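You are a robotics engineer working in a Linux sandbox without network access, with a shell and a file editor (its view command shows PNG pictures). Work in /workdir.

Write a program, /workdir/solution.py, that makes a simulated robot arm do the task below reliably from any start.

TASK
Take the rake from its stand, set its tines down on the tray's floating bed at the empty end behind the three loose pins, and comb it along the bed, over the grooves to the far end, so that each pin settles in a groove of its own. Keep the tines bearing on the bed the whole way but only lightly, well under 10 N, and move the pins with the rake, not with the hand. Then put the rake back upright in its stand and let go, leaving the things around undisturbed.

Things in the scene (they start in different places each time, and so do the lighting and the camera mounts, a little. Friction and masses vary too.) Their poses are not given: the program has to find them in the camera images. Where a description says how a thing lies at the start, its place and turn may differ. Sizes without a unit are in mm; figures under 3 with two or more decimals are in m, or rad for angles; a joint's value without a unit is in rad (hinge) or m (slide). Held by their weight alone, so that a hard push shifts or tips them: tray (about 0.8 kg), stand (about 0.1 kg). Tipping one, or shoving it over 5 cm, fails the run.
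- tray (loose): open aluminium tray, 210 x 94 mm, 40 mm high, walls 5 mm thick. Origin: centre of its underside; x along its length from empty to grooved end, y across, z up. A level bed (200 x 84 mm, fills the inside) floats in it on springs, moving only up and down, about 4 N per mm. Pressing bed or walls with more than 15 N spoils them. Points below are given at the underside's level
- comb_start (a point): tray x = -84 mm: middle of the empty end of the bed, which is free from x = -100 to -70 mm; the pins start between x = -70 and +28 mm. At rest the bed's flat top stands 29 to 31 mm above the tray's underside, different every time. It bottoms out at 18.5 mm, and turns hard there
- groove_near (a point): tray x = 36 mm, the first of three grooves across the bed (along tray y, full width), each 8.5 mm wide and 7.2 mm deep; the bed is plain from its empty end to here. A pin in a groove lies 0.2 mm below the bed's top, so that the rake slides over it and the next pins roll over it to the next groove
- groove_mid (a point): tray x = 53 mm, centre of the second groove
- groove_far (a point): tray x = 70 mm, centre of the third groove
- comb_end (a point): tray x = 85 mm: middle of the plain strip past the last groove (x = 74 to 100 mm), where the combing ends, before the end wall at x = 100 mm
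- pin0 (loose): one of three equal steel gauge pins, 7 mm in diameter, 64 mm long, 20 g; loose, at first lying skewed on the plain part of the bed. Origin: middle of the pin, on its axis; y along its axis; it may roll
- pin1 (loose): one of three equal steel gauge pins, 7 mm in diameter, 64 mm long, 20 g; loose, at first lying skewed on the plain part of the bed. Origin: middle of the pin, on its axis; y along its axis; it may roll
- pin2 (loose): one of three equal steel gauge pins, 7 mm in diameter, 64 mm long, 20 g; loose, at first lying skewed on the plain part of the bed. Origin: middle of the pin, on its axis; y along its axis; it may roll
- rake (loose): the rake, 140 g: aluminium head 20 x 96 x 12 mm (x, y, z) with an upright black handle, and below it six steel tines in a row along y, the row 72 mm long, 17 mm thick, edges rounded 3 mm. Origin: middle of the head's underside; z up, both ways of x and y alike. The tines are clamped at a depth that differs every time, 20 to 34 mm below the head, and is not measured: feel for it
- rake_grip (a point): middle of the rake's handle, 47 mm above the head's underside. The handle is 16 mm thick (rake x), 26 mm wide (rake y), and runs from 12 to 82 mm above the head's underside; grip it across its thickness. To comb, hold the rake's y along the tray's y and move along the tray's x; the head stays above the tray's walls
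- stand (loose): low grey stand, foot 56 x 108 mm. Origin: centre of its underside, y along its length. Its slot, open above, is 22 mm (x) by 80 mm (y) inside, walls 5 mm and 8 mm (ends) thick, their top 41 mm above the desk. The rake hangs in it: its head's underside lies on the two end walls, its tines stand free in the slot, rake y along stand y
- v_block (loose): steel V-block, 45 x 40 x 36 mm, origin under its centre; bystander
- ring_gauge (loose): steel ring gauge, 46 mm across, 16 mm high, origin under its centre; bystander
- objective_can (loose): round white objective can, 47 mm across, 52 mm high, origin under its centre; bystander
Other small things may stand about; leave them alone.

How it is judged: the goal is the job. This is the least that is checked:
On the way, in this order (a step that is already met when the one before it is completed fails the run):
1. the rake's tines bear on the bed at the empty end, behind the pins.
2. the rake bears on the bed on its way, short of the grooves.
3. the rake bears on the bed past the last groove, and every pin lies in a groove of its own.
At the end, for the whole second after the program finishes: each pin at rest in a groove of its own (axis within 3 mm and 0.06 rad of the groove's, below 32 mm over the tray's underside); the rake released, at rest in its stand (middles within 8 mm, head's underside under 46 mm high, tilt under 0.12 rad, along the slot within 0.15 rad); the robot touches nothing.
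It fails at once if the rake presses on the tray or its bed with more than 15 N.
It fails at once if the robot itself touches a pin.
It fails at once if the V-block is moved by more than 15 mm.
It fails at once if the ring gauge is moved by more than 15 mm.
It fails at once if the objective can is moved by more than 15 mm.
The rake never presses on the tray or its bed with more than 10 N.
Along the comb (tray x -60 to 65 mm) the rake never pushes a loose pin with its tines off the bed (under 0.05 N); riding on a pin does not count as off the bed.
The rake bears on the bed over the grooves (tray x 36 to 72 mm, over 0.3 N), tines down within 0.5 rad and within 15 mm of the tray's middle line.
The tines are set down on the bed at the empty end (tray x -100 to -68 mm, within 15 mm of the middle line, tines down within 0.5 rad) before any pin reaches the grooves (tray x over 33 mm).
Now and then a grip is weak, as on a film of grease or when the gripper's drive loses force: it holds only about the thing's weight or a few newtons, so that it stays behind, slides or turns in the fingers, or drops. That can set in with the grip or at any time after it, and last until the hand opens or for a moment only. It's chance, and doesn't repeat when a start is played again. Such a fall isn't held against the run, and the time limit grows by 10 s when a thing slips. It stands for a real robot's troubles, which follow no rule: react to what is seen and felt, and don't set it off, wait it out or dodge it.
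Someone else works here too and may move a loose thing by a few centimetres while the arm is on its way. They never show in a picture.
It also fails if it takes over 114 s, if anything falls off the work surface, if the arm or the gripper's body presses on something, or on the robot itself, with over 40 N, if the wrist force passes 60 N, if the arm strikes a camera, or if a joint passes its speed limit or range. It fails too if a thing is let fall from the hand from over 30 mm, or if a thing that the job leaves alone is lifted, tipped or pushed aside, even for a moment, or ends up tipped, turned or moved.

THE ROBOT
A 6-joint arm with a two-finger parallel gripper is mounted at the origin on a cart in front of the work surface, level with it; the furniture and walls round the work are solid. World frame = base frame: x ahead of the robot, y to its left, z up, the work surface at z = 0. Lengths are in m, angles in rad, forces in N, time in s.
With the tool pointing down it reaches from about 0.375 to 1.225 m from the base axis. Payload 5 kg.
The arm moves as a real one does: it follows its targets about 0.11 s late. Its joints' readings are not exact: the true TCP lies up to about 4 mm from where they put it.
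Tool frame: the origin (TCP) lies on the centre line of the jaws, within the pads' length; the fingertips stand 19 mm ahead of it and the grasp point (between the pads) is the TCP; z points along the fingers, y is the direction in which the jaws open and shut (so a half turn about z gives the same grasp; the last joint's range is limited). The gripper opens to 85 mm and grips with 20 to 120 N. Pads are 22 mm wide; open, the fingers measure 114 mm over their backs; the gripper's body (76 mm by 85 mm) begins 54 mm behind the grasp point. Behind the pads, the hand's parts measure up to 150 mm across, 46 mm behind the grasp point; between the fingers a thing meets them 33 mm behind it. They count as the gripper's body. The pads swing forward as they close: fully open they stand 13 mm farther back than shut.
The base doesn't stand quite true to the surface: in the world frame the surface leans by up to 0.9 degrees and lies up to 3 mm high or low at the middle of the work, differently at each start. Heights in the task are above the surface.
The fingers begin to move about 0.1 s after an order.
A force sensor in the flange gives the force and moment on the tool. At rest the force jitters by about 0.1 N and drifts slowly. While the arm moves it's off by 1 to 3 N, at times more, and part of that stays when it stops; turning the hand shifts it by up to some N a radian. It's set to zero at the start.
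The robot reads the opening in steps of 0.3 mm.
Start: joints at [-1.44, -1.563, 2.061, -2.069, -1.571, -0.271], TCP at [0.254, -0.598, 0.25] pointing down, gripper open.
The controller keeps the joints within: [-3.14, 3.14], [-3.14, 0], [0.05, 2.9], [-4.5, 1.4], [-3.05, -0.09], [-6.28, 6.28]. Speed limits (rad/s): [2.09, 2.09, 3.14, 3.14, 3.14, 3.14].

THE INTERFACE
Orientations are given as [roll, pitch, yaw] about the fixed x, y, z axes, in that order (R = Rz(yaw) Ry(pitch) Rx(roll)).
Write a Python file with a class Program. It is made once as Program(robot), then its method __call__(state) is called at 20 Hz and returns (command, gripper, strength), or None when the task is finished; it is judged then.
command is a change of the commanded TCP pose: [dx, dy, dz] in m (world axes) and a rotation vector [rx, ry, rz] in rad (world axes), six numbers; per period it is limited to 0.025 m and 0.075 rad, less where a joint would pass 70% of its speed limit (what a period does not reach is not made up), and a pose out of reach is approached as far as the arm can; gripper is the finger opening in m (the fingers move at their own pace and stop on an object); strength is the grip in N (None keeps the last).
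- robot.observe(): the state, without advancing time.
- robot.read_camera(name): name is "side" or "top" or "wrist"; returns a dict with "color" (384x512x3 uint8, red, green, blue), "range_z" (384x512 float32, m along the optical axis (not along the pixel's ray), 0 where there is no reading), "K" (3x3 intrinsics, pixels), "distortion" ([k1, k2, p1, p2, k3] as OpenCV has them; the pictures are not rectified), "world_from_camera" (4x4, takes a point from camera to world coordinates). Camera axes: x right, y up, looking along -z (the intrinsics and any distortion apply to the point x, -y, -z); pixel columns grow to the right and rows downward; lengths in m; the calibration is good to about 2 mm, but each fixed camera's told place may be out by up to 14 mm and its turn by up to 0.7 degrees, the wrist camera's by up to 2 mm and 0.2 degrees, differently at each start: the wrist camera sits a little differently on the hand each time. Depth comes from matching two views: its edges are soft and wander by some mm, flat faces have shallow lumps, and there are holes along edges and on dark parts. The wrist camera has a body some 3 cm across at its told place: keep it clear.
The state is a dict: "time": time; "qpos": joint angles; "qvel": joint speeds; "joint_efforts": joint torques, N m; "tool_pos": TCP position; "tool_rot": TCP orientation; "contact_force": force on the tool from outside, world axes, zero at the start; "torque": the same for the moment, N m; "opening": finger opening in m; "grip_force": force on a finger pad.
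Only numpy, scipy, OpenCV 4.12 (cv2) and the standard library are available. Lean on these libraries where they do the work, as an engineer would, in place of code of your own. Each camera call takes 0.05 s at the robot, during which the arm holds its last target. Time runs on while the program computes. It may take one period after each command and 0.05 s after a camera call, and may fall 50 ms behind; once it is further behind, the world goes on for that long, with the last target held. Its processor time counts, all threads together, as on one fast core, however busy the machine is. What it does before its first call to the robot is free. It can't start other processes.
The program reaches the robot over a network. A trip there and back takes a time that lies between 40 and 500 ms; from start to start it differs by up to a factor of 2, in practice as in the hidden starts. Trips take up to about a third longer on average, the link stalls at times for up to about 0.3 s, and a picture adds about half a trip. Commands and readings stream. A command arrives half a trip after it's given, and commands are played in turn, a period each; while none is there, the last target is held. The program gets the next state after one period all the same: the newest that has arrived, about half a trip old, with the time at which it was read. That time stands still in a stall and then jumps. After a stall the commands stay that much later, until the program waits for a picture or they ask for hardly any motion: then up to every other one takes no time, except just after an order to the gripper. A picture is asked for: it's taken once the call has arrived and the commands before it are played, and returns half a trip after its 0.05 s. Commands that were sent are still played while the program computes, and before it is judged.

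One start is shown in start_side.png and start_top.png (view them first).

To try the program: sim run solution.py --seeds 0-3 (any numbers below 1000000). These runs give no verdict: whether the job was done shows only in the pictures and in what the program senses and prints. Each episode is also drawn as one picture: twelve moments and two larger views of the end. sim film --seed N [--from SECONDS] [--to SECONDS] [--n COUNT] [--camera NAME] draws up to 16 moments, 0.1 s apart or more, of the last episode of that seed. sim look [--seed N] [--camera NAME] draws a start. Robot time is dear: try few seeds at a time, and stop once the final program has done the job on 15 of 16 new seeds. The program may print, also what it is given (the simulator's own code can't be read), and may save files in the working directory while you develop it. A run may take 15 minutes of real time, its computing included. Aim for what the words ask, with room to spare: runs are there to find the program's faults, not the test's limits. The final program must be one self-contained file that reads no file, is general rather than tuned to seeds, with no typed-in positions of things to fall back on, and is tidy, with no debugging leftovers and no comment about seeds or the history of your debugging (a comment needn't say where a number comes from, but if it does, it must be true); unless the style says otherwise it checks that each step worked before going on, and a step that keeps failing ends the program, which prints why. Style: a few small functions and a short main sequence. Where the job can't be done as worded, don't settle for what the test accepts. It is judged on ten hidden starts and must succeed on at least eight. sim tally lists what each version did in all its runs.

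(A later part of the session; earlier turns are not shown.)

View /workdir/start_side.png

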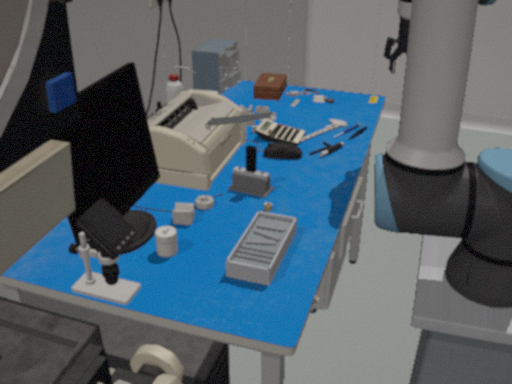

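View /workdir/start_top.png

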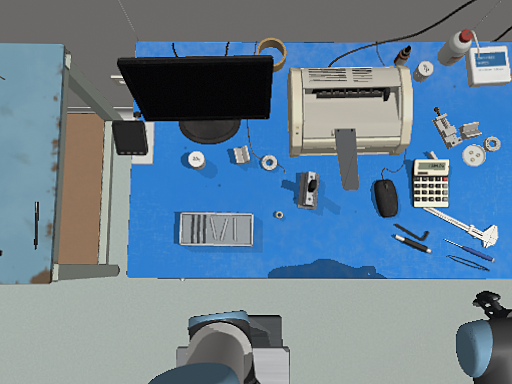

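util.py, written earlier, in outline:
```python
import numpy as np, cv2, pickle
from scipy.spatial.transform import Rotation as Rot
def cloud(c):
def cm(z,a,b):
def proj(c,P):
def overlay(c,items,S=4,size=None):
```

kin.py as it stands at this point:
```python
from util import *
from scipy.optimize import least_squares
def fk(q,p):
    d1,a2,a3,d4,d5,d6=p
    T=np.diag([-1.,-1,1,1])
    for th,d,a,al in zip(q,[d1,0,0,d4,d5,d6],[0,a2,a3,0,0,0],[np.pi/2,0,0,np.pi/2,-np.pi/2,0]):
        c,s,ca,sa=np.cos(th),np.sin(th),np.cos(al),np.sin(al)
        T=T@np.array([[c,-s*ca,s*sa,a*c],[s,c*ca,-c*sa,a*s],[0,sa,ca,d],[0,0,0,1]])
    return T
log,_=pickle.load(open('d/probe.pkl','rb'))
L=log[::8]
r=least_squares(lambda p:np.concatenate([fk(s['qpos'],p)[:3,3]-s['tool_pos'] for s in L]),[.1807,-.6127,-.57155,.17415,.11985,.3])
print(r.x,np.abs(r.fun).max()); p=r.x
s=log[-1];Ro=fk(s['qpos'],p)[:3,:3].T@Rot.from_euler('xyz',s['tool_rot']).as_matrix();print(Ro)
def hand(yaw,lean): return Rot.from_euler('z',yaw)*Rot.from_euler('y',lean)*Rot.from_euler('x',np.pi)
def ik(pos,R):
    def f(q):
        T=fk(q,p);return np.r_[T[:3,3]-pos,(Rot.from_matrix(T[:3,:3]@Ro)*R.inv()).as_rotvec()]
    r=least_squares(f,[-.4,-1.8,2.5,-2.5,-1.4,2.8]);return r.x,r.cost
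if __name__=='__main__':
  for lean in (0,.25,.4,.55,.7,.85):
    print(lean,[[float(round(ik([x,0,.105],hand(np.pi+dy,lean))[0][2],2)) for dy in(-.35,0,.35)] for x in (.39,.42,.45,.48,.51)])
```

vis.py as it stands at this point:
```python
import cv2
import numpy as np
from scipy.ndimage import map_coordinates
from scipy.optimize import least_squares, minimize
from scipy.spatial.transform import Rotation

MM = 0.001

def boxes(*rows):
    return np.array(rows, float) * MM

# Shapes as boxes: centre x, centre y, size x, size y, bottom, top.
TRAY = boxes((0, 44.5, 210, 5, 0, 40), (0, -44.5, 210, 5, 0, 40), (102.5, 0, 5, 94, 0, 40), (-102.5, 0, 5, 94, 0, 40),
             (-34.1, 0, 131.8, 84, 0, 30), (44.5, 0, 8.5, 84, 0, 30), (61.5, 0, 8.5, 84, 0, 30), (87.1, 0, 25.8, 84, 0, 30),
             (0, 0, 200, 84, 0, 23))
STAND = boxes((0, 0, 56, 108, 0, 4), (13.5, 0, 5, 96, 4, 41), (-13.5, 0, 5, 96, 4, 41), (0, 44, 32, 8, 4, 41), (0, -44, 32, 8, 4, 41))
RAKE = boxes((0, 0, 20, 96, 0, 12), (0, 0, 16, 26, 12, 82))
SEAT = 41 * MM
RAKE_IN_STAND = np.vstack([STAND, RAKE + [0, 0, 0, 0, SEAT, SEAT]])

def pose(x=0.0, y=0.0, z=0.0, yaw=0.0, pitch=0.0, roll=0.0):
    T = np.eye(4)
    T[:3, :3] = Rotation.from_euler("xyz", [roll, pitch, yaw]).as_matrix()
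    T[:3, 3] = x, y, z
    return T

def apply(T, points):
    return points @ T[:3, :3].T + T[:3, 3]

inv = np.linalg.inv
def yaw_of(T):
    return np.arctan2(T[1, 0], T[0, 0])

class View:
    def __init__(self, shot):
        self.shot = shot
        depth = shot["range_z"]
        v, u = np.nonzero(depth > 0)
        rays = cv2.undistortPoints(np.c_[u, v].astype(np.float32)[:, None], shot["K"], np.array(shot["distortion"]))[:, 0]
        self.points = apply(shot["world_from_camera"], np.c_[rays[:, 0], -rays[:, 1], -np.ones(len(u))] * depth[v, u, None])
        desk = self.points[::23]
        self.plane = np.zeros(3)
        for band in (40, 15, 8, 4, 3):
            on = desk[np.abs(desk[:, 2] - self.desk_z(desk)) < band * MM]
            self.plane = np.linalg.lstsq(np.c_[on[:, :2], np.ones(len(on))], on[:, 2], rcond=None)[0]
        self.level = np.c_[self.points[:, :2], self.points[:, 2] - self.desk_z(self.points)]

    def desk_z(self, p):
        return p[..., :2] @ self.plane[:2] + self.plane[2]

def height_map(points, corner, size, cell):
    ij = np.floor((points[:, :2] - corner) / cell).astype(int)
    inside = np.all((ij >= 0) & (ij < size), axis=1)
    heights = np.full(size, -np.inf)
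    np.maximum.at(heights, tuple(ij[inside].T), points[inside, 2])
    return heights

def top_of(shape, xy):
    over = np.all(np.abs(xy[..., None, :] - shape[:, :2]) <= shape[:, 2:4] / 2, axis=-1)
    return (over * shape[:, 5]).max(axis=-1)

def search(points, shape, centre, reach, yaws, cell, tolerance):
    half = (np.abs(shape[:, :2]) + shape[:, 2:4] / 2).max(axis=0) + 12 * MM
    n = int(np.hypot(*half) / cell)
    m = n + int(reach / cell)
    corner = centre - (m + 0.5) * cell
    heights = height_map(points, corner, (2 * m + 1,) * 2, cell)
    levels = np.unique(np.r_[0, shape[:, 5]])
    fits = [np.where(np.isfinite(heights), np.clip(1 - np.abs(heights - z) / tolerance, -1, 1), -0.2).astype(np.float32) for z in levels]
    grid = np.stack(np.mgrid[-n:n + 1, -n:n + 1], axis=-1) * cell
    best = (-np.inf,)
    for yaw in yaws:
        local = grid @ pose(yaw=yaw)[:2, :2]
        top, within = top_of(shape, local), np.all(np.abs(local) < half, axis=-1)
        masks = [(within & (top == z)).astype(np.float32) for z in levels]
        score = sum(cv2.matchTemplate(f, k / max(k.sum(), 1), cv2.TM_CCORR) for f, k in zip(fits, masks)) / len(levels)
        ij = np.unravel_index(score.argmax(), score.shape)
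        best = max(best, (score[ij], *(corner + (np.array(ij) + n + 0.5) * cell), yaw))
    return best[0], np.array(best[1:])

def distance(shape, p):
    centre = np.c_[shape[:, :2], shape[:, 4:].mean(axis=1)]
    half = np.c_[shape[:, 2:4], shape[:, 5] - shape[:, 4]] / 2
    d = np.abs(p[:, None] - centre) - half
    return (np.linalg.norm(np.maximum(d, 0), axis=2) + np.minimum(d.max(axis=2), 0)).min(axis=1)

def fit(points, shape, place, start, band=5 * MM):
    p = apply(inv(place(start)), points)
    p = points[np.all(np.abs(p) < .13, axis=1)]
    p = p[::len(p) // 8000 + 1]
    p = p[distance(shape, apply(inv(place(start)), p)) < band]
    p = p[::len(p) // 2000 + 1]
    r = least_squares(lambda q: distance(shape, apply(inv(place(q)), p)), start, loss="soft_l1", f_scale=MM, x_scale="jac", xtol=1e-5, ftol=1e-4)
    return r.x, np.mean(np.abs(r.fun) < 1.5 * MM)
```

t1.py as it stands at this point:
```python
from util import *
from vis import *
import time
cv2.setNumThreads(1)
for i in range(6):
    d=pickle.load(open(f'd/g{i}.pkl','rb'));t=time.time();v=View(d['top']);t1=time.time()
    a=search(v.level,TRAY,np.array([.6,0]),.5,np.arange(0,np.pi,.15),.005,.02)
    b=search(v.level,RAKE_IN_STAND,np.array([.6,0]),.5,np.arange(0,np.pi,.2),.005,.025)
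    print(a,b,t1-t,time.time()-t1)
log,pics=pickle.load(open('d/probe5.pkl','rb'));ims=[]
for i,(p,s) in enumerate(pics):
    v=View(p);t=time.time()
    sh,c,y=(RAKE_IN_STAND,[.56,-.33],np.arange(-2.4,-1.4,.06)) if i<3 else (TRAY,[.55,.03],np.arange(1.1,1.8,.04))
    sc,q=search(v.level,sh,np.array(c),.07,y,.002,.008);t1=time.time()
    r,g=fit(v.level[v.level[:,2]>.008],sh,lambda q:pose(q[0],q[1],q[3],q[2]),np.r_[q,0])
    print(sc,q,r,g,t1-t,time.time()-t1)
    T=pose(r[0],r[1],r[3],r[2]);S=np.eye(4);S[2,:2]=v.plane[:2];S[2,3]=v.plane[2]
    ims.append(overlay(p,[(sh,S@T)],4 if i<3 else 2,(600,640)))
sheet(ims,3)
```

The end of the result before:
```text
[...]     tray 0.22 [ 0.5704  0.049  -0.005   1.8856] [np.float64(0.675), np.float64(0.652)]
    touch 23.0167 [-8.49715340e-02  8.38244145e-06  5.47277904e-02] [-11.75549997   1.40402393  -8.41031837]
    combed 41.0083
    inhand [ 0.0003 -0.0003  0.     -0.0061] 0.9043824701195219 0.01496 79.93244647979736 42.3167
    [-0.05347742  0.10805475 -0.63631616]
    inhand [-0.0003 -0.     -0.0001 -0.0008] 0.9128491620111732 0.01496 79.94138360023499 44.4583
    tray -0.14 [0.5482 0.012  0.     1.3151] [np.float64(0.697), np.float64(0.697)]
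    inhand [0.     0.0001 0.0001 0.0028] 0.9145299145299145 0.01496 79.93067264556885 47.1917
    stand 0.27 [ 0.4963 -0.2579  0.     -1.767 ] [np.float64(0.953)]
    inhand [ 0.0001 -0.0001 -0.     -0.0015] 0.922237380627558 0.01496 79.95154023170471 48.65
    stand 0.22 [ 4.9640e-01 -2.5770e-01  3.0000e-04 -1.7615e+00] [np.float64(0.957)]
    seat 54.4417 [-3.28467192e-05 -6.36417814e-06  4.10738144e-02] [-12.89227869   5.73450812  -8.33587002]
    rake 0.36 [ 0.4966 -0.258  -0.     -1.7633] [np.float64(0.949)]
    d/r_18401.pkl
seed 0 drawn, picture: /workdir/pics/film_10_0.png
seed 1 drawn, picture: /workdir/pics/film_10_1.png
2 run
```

```bash
cd /workdir; cat > show.py <<'E'
from util import *
import sys
log,pics=pickle.load(open(sys.argv[1],'rb'))
idx=[int(a) for a in sys.argv[2:]] or range(1,len(pics))
ims=[]
for i in idx:
    p=pics[i][0]; a=p['color'][...,::-1].copy(); cv2.putText(a,'%d t=%.1f'%(i,pics[i][1]['time']),(5,20),0,.6,(0,0,255),2)
    ims.append(a)
sheet(ims,4)
E
python3 show.py d/r_18401.pkl; python3 -c "
from util import *
from vis import *
log,pics=pickle.load(open('d/r_18401.pkl','rb'))
v=View(pics[1][0]);print(pics[1][1]['tool_pos'])
o=v.level[(v.level[:,2]>.135)&(v.level[:,2]<.21)&(np.linalg.norm(v.level[:,:2]-[.497,-.258],axis=1)<.075)];print(len(o),o[::8])
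for s in log[380:830:8]: print(round(s['time'],2),s['tool_pos'],s['contact_force'].round(2),s['qpos'][2].round(2))
"
```

View /workdir/m.png

View /workdir/pics/film_10_0.png

```text
[ 0.4062 -0.2314  0.255 ]
20 [[ 0.4832 -0.2171  0.1487]
 [ 0.5266 -0.2237  0.1389]
 [ 0.5496 -0.2816  0.2041]]
21.67 [ 0.5959 -0.0312  0.1176] [-11.96   1.39  -8.06] 2.69
22.07 [ 0.5959 -0.0312  0.1161] [-11.24   1.66  -8.35] 2.69
22.45 [ 0.5959 -0.0312  0.1147] [-11.61   1.48  -8.59] 2.69
22.84 [ 0.5959 -0.0312  0.1133] [-11.58   1.92  -7.67] 2.69
23.27 [ 0.596  -0.0313  0.1121] [-12.02   2.32  -4.45] 2.69
23.66 [ 0.596  -0.0312  0.1123] [-11.99   1.51  -5.05] 2.69
24.06 [ 0.5954 -0.0292  0.1123] [-11.48   1.01  -5.95] 2.69
24.47 [ 0.5941 -0.0253  0.1123] [-11.5    0.58  -5.33] 2.7
24.87 [ 0.5929 -0.0215  0.1122] [-11.36   0.58  -5.17] 2.7
25.26 [ 0.5917 -0.0177  0.1122] [-11.01   0.45  -4.82] 2.7
25.66 [ 0.5904 -0.0139  0.1122] [-11.31   0.36  -5.26] 2.71
26.07 [ 0.5891 -0.01    0.1121] [-10.72   0.25  -5.04] 2.71
26.47 [ 0.5879 -0.0062  0.1121] [-11.32   0.75  -5.64] 2.71
26.8 [ 0.5869 -0.003   0.1121] [-11.69  -0.13  -4.55] 2.72
27.27 [0.5857 0.0007 0.1121] [-11.38   0.33  -5.28] 2.72
27.67 [0.5844 0.0046 0.1121] [-11.19   0.17  -4.66] 2.72
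28.07 [0.5832 0.0084 0.1121] [-11.01   0.36  -4.89] 2.73
28.46 [0.5819 0.0122 0.1122] [-11.07   0.13  -5.17] 2.73
28.87 [0.5807 0.0161 0.1122] [-10.99   0.27  -5.03] 2.73
29.25 [0.5795 0.0198 0.1121] [-11.32   0.71  -5.21] 2.73
29.67 [0.5782 0.0238 0.1121] [-10.65   0.64  -4.89] 2.74
30.07 [0.5769 0.0276 0.1121] [-11.34   0.33  -4.71] 2.74
30.47 [0.5757 0.0314 0.1121] [-10.62   0.67  -5.14] 2.74
30.87 [0.5744 0.0353 0.1121] [-11.39   0.02  -4.92] 2.74
31.26 [0.5732 0.039  0.1122] [-11.36   0.45  -4.79] 2.75
31.67 [0.5719 0.043  0.1122] [-11.46   0.22  -5.51] 2.75
32.07 [0.5707 0.0468 0.1122] [-11.13   0.49  -5.21] 2.75
32.45 [0.5695 0.0505 0.1122] [-11.62   0.81  -5.31] 2.75
32.86 [0.5682 0.0544 0.1121] [-11.52   0.2   -4.72] 2.76
33.25 [0.567  0.0581 0.1121] [-11.29   0.14  -4.62] 2.76
33.67 [0.5657 0.0621 0.1122] [-11.34   0.66  -5.44] 2.76
34.07 [0.5644 0.066  0.1121] [-11.05  -0.22  -5.15] 2.76
34.45 [0.5632 0.0697 0.1121] [-11.26   0.59  -5.02] 2.76
34.86 [0.5619 0.0736 0.1121] [-11.06   0.3   -5.66] 2.77
35.27 [0.5607 0.0775 0.112 ] [-11.46   0.5   -5.09] 2.77
35.67 [0.5594 0.0813 0.112 ] [-10.95   0.77  -4.59] 2.77
36.07 [0.5582 0.0852 0.1121] [-11.47   0.87  -5.16] 2.77
36.47 [0.5569 0.089  0.1121] [-11.79   0.27  -5.15] 2.77
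36.87 [0.5557 0.0928 0.112 ] [-11.     0.09  -4.92] 2.77
37.27 [0.5544 0.0967 0.112 ] [-11.77   0.8   -4.89] 2.78
37.67 [0.5532 0.1005 0.112 ] [-11.15   0.57  -5.29] 2.78
38.07 [0.5519 0.1044 0.112 ] [-11.51   0.9   -5.64] 2.78
38.46 [0.5507 0.1081 0.1119] [-10.87   0.1   -4.92] 2.78
38.86 [0.5495 0.112  0.1119] [-11.33   0.37  -5.05] 2.78
39.27 [0.5482 0.1159 0.112 ] [-11.56   0.69  -4.77] 2.78
39.67 [0.5469 0.1197 0.112 ] [-11.3    0.95  -4.91] 2.78
40.07 [0.5457 0.1236 0.112 ] [-11.15   0.28  -5.25] 2.78
40.46 [0.5445 0.1273 0.112 ] [-11.11   0.22  -4.86] 2.78
40.87 [0.5433 0.131  0.112 ] [-10.84  -0.72  -5.28] 2.78
41.27 [0.5432 0.1312 0.112 ] [-10.68  -0.29  -5.41] 2.78
41.67 [0.543  0.1313 0.1224] [-12.08   2.36 -10.07] 2.78
42.04 [0.543  0.1314 0.1379] [-11.92   2.11  -8.77] 2.78
42.75 [0.543  0.1313 0.1399] [-11.78   1.3   -9.2 ] 2.78
43.13 [0.548  0.116  0.1427] [-12.84   2.55  -9.13] 2.77
43.55 [0.5696 0.0503 0.1549] [-14.36   3.04  -8.9 ] 2.74
43.95 [ 0.5913 -0.0165  0.1675] [-10.56   1.29  -8.28] 2.69
44.36 [ 0.6004 -0.0449  0.1729] [-11.67   1.7   -8.88] 2.66
```

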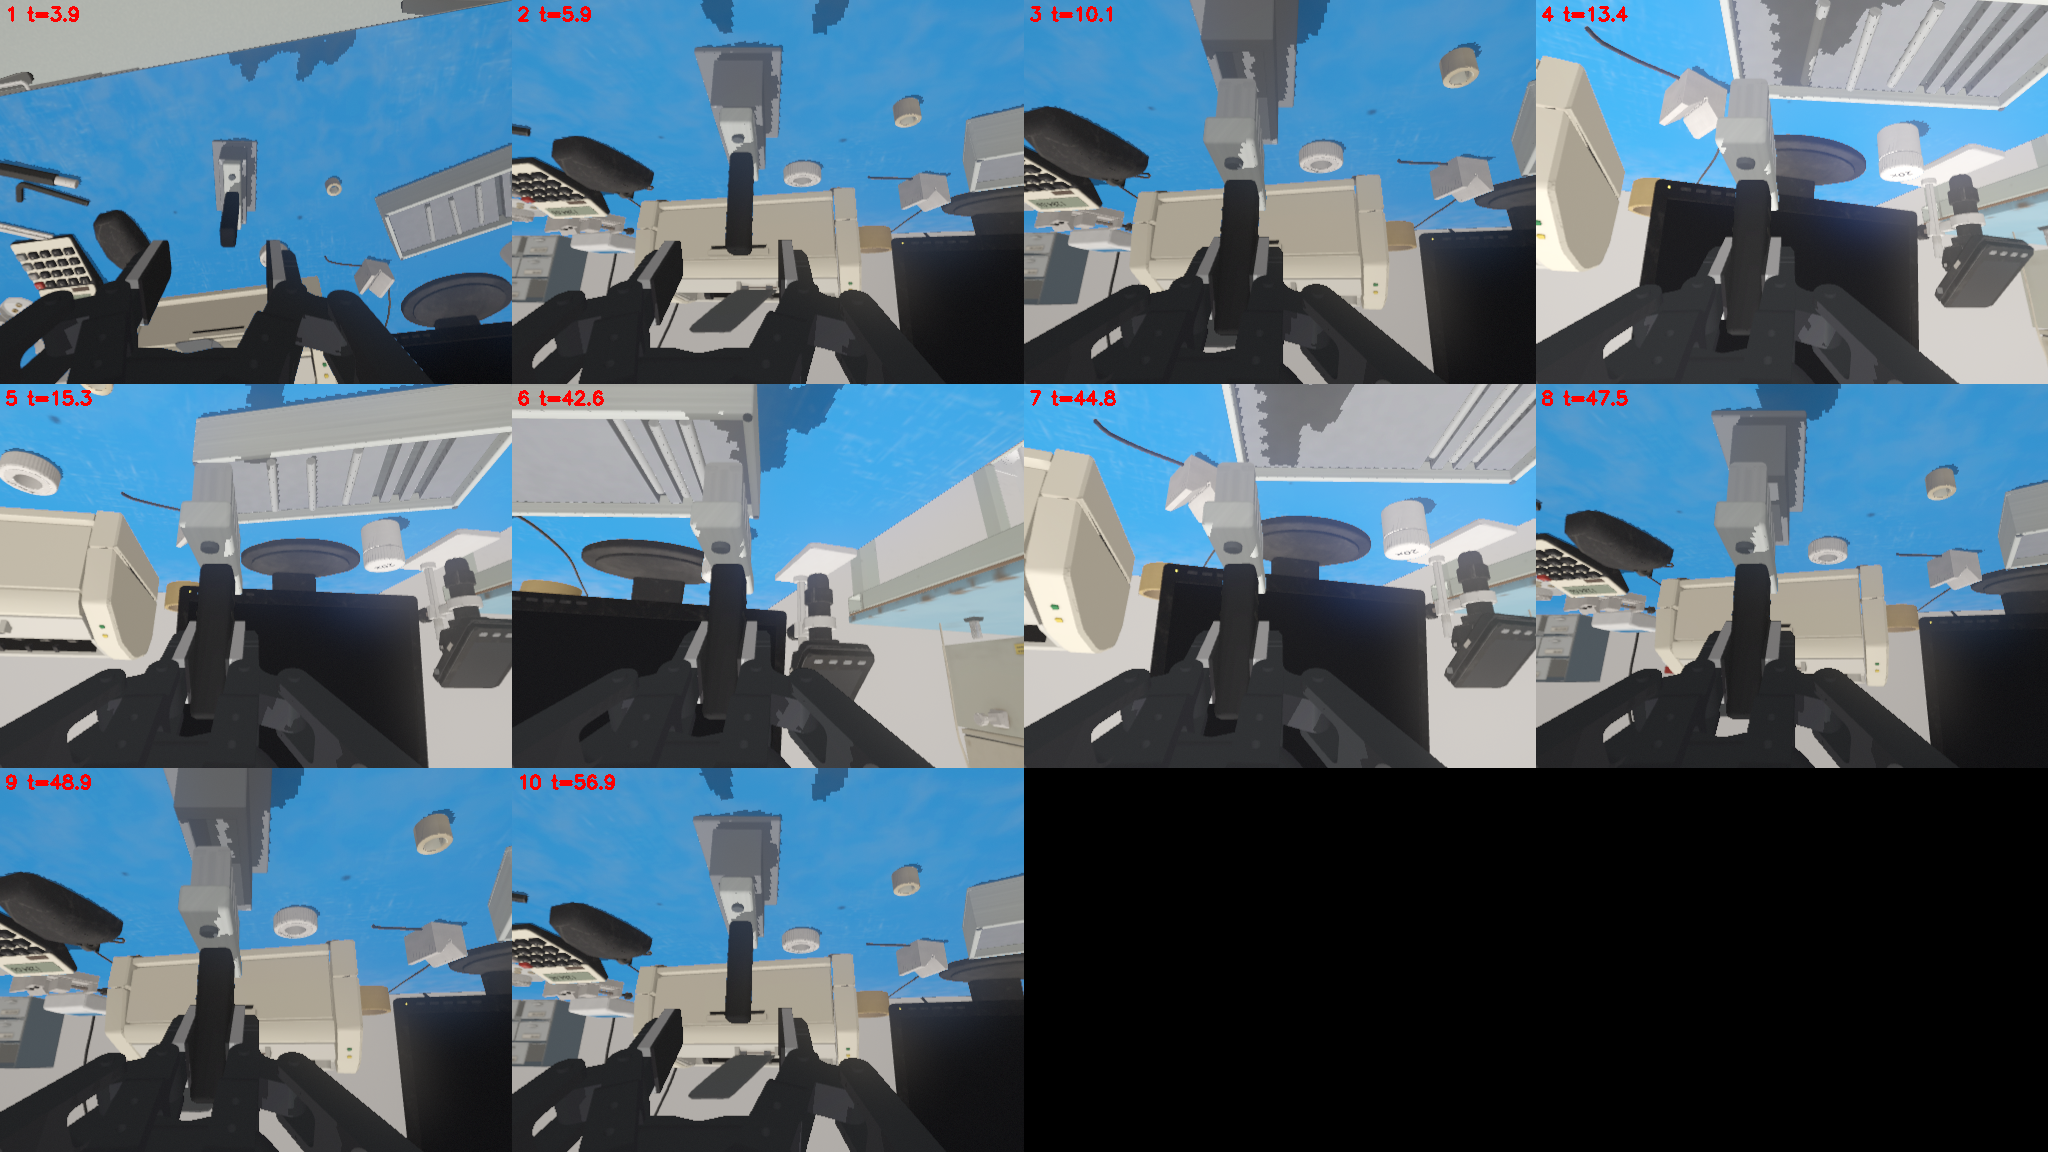

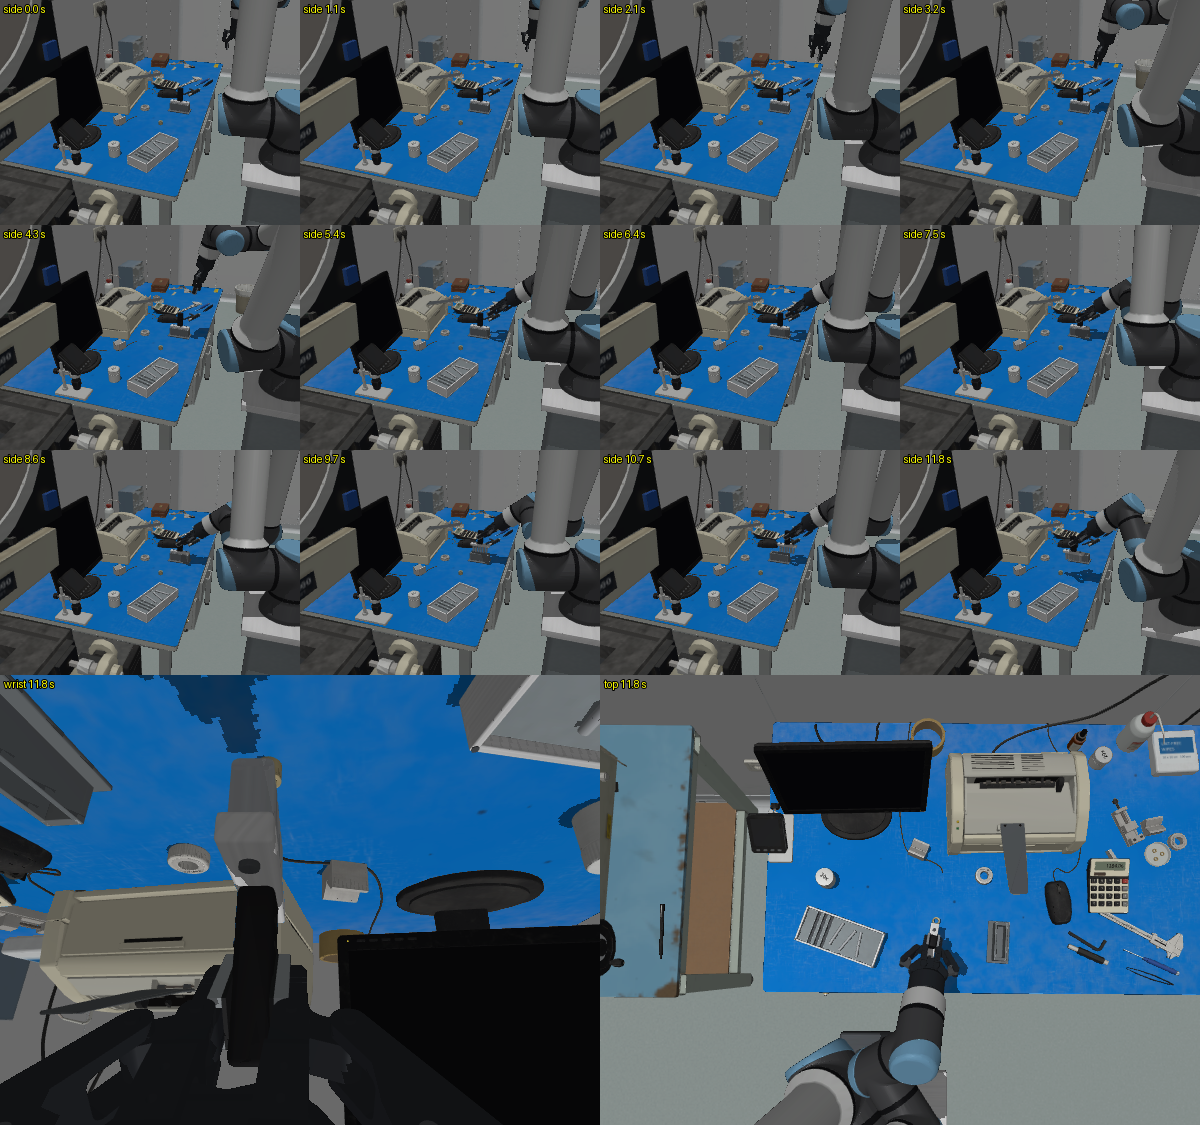

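```bash
cd /workdir; sim film --seed 1 --from 24 --to 39 --n 16 --camera wrist
```

View /workdir/pics/part_1_1.png

```text
picture: /workdir/pics/part_1_1.png
```

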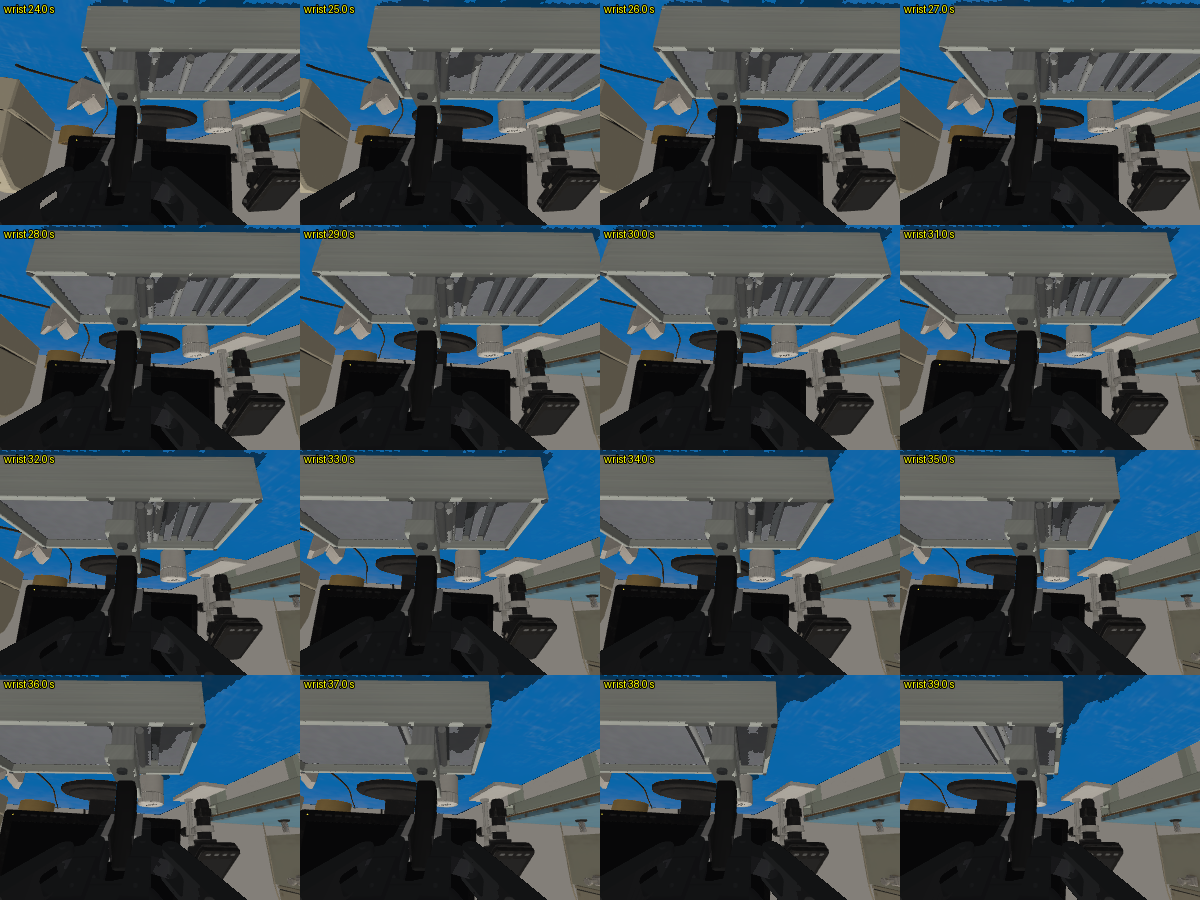

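```bash
cd /workdir; python3 - <<'E'
s=open('vis.py').read()
s=s.replace('''    def __init__(self, shot):
''','''    def __init__(self, shot, slack=12 * MM):
''').replace('''        v, u = np.nonzero(depth > 0)
''','''        jump = cv2.morphologyEx(depth, cv2.MORPH_GRADIENT, np.ones((3, 3)))
        v, u = np.nonzero((depth > 0) & (jump < 0.06 * depth))
''').replace('''for band in (40, 15, 8, 4, 3):''','''for band in slack * np.array([1, 0.6, 0.4, 0.25, 0.2]):''').replace("< band * MM]","< band]")
s+='''
GROOVES = np.array([36, 53, 70]) * MM
def read_bed(view, tray):
    p = apply(inv(tray), view.points)
    p[:, 2] = view.level[:, 2]
    p = p[np.all(np.abs(p - [0, 0, 32 * MM]) < np.array([95, 37.5, 13]) * MM, axis=1)]
    plain = p[(p[:, 0] < 28 * MM) | (p[:, 0] > 78 * MM)]
    p[:, 2] -= np.median(plain[:, 2])
    floors = [p[(np.abs(p[:, 0] - x) < 1.5 * MM) & (np.abs(p[:, 1]) < 25 * MM), 2] for x in GROOVES]
    filled = [round(float(np.median(z))*1000,1) for z in floors]
    raised, pins = p[p[:, 2] > 3.2 * MM, :2], []
    while len(raised) > 40 and len(pins) < 3:
        angles = np.arange(0, np.pi, 0.03)
        across = raised @ [-np.sin(angles), np.cos(angles)]
        votes = np.array([np.convolve(np.histogram(a, 220, (-0.11, 0.11))[0], np.ones(5), "same") for a in across.T])
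        k, bin_ = np.unravel_index(votes.argmax(), votes.shape)
        off = np.abs(across[:, k] - (bin_ - 109.5) * MM)
        on = raised[off < 3.5 * MM]
        on = on[np.linalg.norm(on - np.median(on, axis=0), axis=1) < 40 * MM]
        raised = raised[off > 5 * MM]
        if len(on) < 30: break
        middle = on.mean(axis=0)
        axis = np.linalg.svd(on - middle, full_matrices=False)[2][0]
        axis *= np.sign(axis[0])
        ends = np.percentile((on - middle) @ axis, [1, 99])
        if np.ptp(ends) > 35 * MM:
            pins.append(np.r_[middle + ends.mean() * axis, np.arctan2(axis[1], axis[0]), np.ptp(ends),len(on)])
    return pins, filled
'''
open('vis.py','w').write(s)
s=open('v1.py').read()
i=s.index('def job');j=s.index('class Program')
s=s[:i]+'''
def bed(v,tray):
    pins,f=read_bed(v,tray); print('pins',[(p[:4]*[1e3,1e3,57.3,1e3]).round(0).tolist() for p in pins],f); return pins
def job(arm):
    v=View(arm.robot.read_camera('top'),.035); pts=v.level[v.level[:,2]<.135]
    _,a=search(pts,TRAY,np.array([.6,0]),.5,np.arange(0,np.pi,.15),.005,.02)
    _,b=search(pts,RAKE_IN_STAND,np.array([.6,0]),.5,np.arange(0,np.pi,.2),.005,.025)
    tray=pose(*a[:2],0,a[2]); stand=outward(pose(*b[:2],0,b[2]))
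    yield from arm.move(stand@pose(y=-.01,z=.205)@grip_pose(.25),.25)
    v=yield from arm.look()
    stand=locate(v,RAKE_IN_STAND,stand,'rake')
    over=v.points[(v.level[:,2]>.135)&(v.level[:,2]<.21)&(np.linalg.norm(v.level[:,:2]-stand[:2,3],axis=1)<.15)][::3]
    for lean in np.arange(.25,.91,.05):
        c=min(distance(HAND,apply(inv(stand@pose(z=SEAT+l)@grip_pose(lean)),over)).min(initial=1) for l in (0,.02,.04))
        if c>.010: break
    print('lean',lean,c,len(over))
    if lean>.55: return
    grip=grip_pose(lean); arm.opening=.05
    yield from arm.move(stand@pose(z=SEAT)@grip@pose(z=-.07))
    v=yield from arm.look()
    stand=locate(v,RAKE_IN_STAND,stand,'rake')
    yield from arm.move(stand@pose(z=SEAT)@grip,.08)
    yield from arm.settle()
    arm.opening=0
    yield from arm.wait(.8)
    yield from arm.move(stand@pose(z=SEAT+.039)@grip,.05)
    v=yield from arm.look(); grip=inhand(arm,v,grip)
    yield from arm.move(stand@pose(y=-.04,z=SEAT+.042)@grip,.1)
    def at(x,z,y=0,yaw=0): return outward(tray@pose(x,y,z))@pose(yaw=yaw)@grip
    g=at(-.1,.115); d=g[:3,3]-arm.target[:3,3]
    yield from arm.move(g,.15,np.array([-abs(d[0])/2,d[1]/2,d[2]/2]))
    v=yield from arm.look(); grip=inhand(arm,v,grip)
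    tray=locate(v,TRAY,tray,'tray'); pins=bed(v,tray)
    yield from arm.move(at(-.085,.082),.08)
    v=yield from arm.look(); grip=inhand(arm,v,grip)
    tray=locate(v,TRAY,tray,'tray'); bed(v,tray)
    yield from arm.move(at(-.085,.068),.03)
    zero=yield from arm.feel(.024,1.1*MM)
    h=(inv(tray)@arm.measured()@inv(grip))[2,3]
    print('touch',arm.state['time'],h)
    def stroke(path):
        path=np.array(path,float)*[MM,MM,np.pi/180]
        yield from arm.move(pose(z=.018)@arm.target,.05)
        yield from arm.move(at(path[0,0],h+.018,*path[0,1:]),.12)
        yield from arm.move(at(path[0,0],h+.004,*path[0,1:]),.03)
        zero=yield from arm.feel(.008,1.1*MM)
        surf=arm.state['tool_pos'][2]+(arm.force(1)-zero)[2]/4000; F=[]
        for a,b in zip(path,path[1:]):
          for q in np.linspace(a,b,int((np.linalg.norm((b-a)[:2])+.036*abs(b-a)[2])/.0006)+2)[1:]:
            surf+=.08*(arm.state['tool_pos'][2]+(arm.force(1)-zero)[2]/4000-surf)
            T=at(q[0],0,*q[1:]); T[2,3]=surf-.001
            yield from arm.step(T); F.append(arm.force(3)-zero)
        print('stroke',arm.state['time'],np.min(F,0).round(1),np.max(F,0).round(1))
        yield from arm.move(pose(z=.018)@arm.target,.05)
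        yield from arm.move(at(-.1,.115),.15)
        v=yield from arm.look(); inhand(arm,v,grip)
        return bed(v,locate(v,TRAY,tray,'tray'))
    yield from experiment(stroke,pins)
def experiment(stroke,pins):
    yield from stroke([(88,0,0),(60,0,0)])
    yield from stroke([(72,0,0),(35,0,0)])
'''+s[j:]
open('v2.py','w').write(s)
E
cat > t2.py <<'E'
exec(open('v2.py').read())
import pickle,time
for i in range(6):
    d=pickle.load(open(f'd/g{i}.pkl','rb'));v=View(d['top'],.035);pts=v.level[v.level[:,2]<.135]
    print(search(pts,TRAY,np.array([.6,0]),.5,np.arange(0,np.pi,.15),.005,.02),search(pts,RAKE_IN_STAND,np.array([.6,0]),.5,np.arange(0,np.pi,.2),.005,.025))
log,pics=pickle.load(open('d/probe5.pkl','rb'))
for p,s in pics[3:]:
    v=View(p);T=locate(v,TRAY,pose(.55,.03,0,1.5));t=time.time();bed(v,T);print(time.time()-t)
log,pics=pickle.load(open('d/r_18401.pkl','rb'))
for p,s in pics[4:8]:
    v=View(p);T=locate(v,TRAY,pose(.57,.05,0,1.9));print(v.plane)
E
python3 t2.py;  cat v2.py wrap.txt > dev.py; sim run dev.py --seeds 2
```

```text
(np.float32(0.5904295), array([0.49, 0.11, 1.2 ])) (np.float32(0.48387137), array([ 0.48 , -0.295,  1.4  ]))
(np.float32(0.59229934), array([0.565, 0.055, 1.95 ])) (np.float32(0.4535326), array([ 0.485, -0.245,  1.2  ]))
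(np.float32(0.5678331), array([ 0.535, -0.015,  1.35 ])) (np.float32(0.5204421), array([ 0.56, -0.22,  1.4 ]))
(np.float32(0.57854056), array([0.445, 0.065, 1.65 ])) (np.float32(0.55914116), array([ 0.5 , -0.27,  1.4 ]))
(np.float32(0.6068561), array([ 0.58 , -0.055,  1.35 ])) (np.float32(0.56886566), array([ 0.48, -0.35,  1.6 ]))
(np.float32(0.5451271), array([0.535, 0.03 , 1.35 ])) (np.float32(0.32910654), array([ 0.575, -0.345,  1.2  ]))
 0.55 [ 0.5344  0.0355 -0.      1.4165] [np.float64(0.94), np.float64(0.81)]
pins [[-53.0, -0.0, 71.0, 63.0], [-22.0, 4.0, 80.0, 64.0], [10.0, 4.0, -77.0, 64.0]] [-7.3, -7.3, -7.1]
0.020809412002563477
 0.55 [ 0.5345  0.0353 -0.      1.4176] [np.float64(0.955), np.float64(0.723)]
pins [[-22.0, 3.0, 79.0, 65.0], [-53.0, -1.0, 72.0, 64.0], [10.0, 4.0, -76.0, 64.0]] [-7.5, -7.3, -7.4]
0.021321773529052734
 0.54 [ 5.3400e-01  3.4900e-02 -1.0000e-04  1.4172e+00] [np.float64(0.944), np.float64(0.803)]
pins [[-22.0, 4.0, 79.0, 64.0], [10.0, 4.0, -76.0, 64.0], [-53.0, -1.0, 72.0, 64.0]] [-7.4, -7.3, -7.3]
0.02370905876159668
 0.21 [5.7260e-01 4.2200e-02 9.0000e-04 1.8858e+00] [np.float64(0.952), np.float64(0.808)]
[-0.01460317  0.00991979  0.00832835]
 0.34 [5.7250e-01 4.2300e-02 8.0000e-04 1.8858e+00] [np.float64(0.962), np.float64(0.872)]
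[-0.01402286  0.0103329   0.00788454]
 0.15 [5.7150e-01 4.2300e-02 6.0000e-04 5.0265e+00] [np.float64(0.94), np.float64(0.944)]
[-0.01737526  0.00765028  0.00741383]
 0.15 [5.697e-01 4.270e-02 9.000e-04 1.921e+00] [np.float64(0.889), np.float64(0.857)]
[-0.01426588  0.00970535  0.00805509]
seed 2: ran (41.68 s, 1.58 s of it while the program computed)
  peaks (forces smoothed over 0.04 s; joint_speed as a share of its limit): {'wrist_N': 3.23, 'joint_speed': 0.5}
  printed:
    rake 0.51 [ 5.5530e-01 -2.1680e-01  2.0000e-04 -1.8219e+00] [np.float64(0.92)]
    lean 0.25 0.02740640833687955 936
    rake 0.52 [ 5.5520e-01 -2.1900e-01  3.0000e-04 -1.8248e+00] [np.float64(0.966)]
    inhand [ 0.0004 -0.      0.0001 -0.0048] 0.8674948240165632 0.015231999999999999 77.8360641002655 9.6
    inhand [-0.0001 -0.0001 -0.     -0.0018] 0.86996336996337 0.015231999999999999 77.83853530883789 11.8333
    tray 0.46 [ 5.2780e-01 -1.1500e-02  4.0000e-04  1.2824e+00] [np.float64(0.946), np.float64(0.811)]
    pins [[43.0, 14.0, 19.0, 62.0], [-22.0, 2.0, 76.0, 62.0], [-51.0, 8.0, 71.0, 51.0]] [-6.2, -5.9, -4.9]
    inhand [-0.      0.0002  0.0001  0.0048] 0.8838268792710706 0.015231999999999999 77.88747668266296 13.5583
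    tray 0.41 [ 5.2770e-01 -1.2000e-02  4.0000e-04  1.2827e+00] [np.float64(0.957), np.float64(0.821)]
    pins [[44.0, 14.0, 19.0, 63.0], [-51.0, 8.0, 72.0, 51.0], [-22.0, 3.0, 75.0, 61.0]] [-6.7, -5.8, -5.0]
    touch 19.6583 0.05640586032426367
    stroke 26.3667 [-0.6 -0.1  1.7] [0.6 1.3 4. ]
    inhand [ 0.0001  0.0001 -0.      0.0005] 0.8938848920863309 0.015231999999999999 77.98511266708374 28.8667
    tray 0.47 [ 5.2790e-01 -1.1600e-02  3.0000e-04  1.2823e+00] [np.float64(0.949), np.float64(0.806)]
    pins [[26.0, 13.0, 27.0, 63.0], [-53.0, 4.0, 71.0, 58.0], [-23.0, 2.0, 76.0, 62.0]] [-6.7, -6.5, -6.5]
    stroke 37.425 [-0.5 -0.2  2.1] [0.9 1.8 3.6]
    inhand [-0.0001 -0.0001  0.     -0.0028] 0.9085923217550275 0.015231999999999999 78.00174593925476 39.6667
    tray 0.49 [ 5.2790e-01 -1.1400e-02  4.0000e-04  1.2821e+00] [np.float64(0.943), np.float64(0.791)]
    pins [[7.0, 5.0, 49.0, 61.0], [-53.0, 2.0, 72.0, 63.0], [-23.0, 2.0, 76.0, 62.0]] [-7.1, -6.9, -6.6]
    d/r_63231.pkl
seed 2 drawn, picture: /workdir/pics/film_11_2.png
1 run
```

```bash
cd /workdir; cat > t3.py <<'E'
from kin import *
from vis import View
d=pickle.load(open('d/g0.pkl','rb'))
log,pics=pickle.load(open('d/r_18401.pkl','rb'))
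for P in (View(d['top'],.035).points,np.vstack([View(p).points for p,_ in pics[4:8]])):
  for z in (.1,.15,.2,.25,.3,.35,.4):
    print(z,[float(np.round(np.percentile(np.r_[P[(abs(P[:,2]-z)<.025)&(abs(P[:,1]-y)<.05)&(P[:,0]>.62),0],9],.5),2)) for y in (-.2,-.1,0,.1,.2,.3)])
def joints(q):
    d1,a2,a3,d4,d5,d6=p;T=np.diag([-1.,-1,1,1]);o=[]
    for th,d,a,al in zip(q,[d1,0,0,d4,d5,d6],[0,a2,a3,0,0,0],[np.pi/2,0,0,np.pi/2,-np.pi/2,0]):
        c,s,ca,sa=np.cos(th),np.sin(th),np.cos(al),np.sin(al)
        T=T@np.array([[c,-s*ca,s*sa,a*c],[s,c*ca,-c*sa,a*s],[0,sa,ca,d],[0,0,0,1]]);o.append(T[:3,3])
    return np.array(o)
for pos,yaw,l in [([.44,-.13,.15],np.pi,.9),([.433,-.004,.144],np.pi,.7),([.48,0,.105],np.pi,.7),([.48,0,.105],np.pi,.75),([.5,0,.105],np.pi,.8),([.48,0,.105],0,.75),([.48,0.1,.105],0.3,.75),([.48,0.1,.105],-.3,.75),([.42,0.1,.105],-.3,.75)]:
    def f(q):
        T=fk(q,p);return np.r_[T[:3,3]-pos,(Rot.from_matrix(T[:3,:3]@Ro)*hand(yaw,l).inv()).as_rotvec()]
    q=least_squares(f,[-.4,-1.8,2.5,-2.5,-1.4,2.8] if yaw>1 else [-.2,-1.6,2,-1.3,-1.6,-.3]).x
    print(pos,yaw,l,q.round(2),joints(q)[2:5].round(2).tolist())
E
python3 t3.py
```

```text
[ 0.181 -0.613 -0.571  0.174  0.12   0.271] 1.0076203760256419e-11
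[[ 0.  1. -0.]
 [-1.  0. -0.]
 [-0.  0.  1.]]
0.1 [0.71, 0.81, 0.81, 0.81, 0.71, 0.69]
0.15 [0.72, 0.82, 0.82, 0.81, 0.69, 0.69]
0.2 [1.08, 0.82, 0.83, 0.82, 0.73, 0.73]
0.25 [9.0, 0.83, 0.83, 0.83, 0.83, 9.0]
0.3 [9.0, 0.84, 0.84, 0.84, 0.83, 9.0]
0.35 [9.0, 0.85, 0.85, 0.85, 0.84, 9.0]
0.4 [9.0, 9.0, 9.0, 9.0, 9.0, 9.0]
0.1 [0.7, 0.8, 0.8, 0.8, 0.68, 0.68]
0.15 [0.74, 0.81, 0.62, 0.81, 0.68, 0.68]
0.2 [1.08, 0.82, 0.82, 0.82, 0.73, 0.73]
0.25 [1.08, 0.83, 0.83, 0.83, 0.82, 0.82]
0.3 [9.0, 9.0, 0.84, 0.83, 0.83, 0.83]
0.35 [9.0, 9.0, 9.0, 9.0, 9.0, 9.0]
0.4 [9.0, 9.0, 9.0, 9.0, 9.0, 9.0]
[0.44, -0.13, 0.15] 3.141592653589793 0.9 [-1.24 -1.96  2.94 -2.94 -0.73  2.07] [[0.03, -0.08, 0.27], [0.19, -0.02, 0.27], [0.23, -0.13, 0.32]]
[0.433, -0.004, 0.144] 3.141592653589793 0.7 [-0.75 -2.03  2.92 -3.   -1.11  2.52] [[0.06, -0.06, 0.29], [0.18, 0.07, 0.29], [0.26, -0.0, 0.35]]
[0.48, 0, 0.105] 3.141592653589793 0.7 [-0.61 -1.57  2.87 -3.48 -1.2   2.65] [[0.13, -0.09, 0.24], [0.22, 0.06, 0.24], [0.31, 0.0, 0.31]]
[0.48, 0, 0.105] 3.141592653589793 0.75 [-0.63 -1.51  2.9  -3.61 -1.16  2.65] [[0.12, -0.08, 0.23], [0.22, 0.06, 0.23], [0.3, 0.0, 0.3]]
[0.5, 0, 0.105] 3.141592653589793 0.8 [-0.61 -1.4   2.87 -3.75 -1.15  2.69] [[0.13, -0.09, 0.22], [0.23, 0.05, 0.22], [0.31, 0.0, 0.29]]
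[0.48, 0, 0.105] 0 0.75 [-0.26 -1.34  2.1  -1.6  -1.75 -0.2 ] [[0.53, -0.14, 0.38], [0.58, 0.02, 0.38], [0.66, 0.0, 0.3]]
[0.48, 0.1, 0.105] 0.3 0.75 [-0.03 -1.33  2.09 -1.61 -1.79 -0.25] [[0.56, -0.02, 0.38], [0.57, 0.16, 0.38], [0.66, 0.15, 0.3]]
[0.48, 0.1, 0.105] -0.3 0.75 [-0.2  -1.35  2.11 -1.59 -1.5   0.07] [[0.54, -0.11, 0.38], [0.57, 0.06, 0.38], [0.66, 0.05, 0.3]]
[0.42, 0.1, 0.105] -0.3 0.75 [-0.22 -1.44  2.22 -1.61 -1.52  0.06] [[0.47, -0.11, 0.38], [0.51, 0.06, 0.38], [0.6, 0.05, 0.3]]
```

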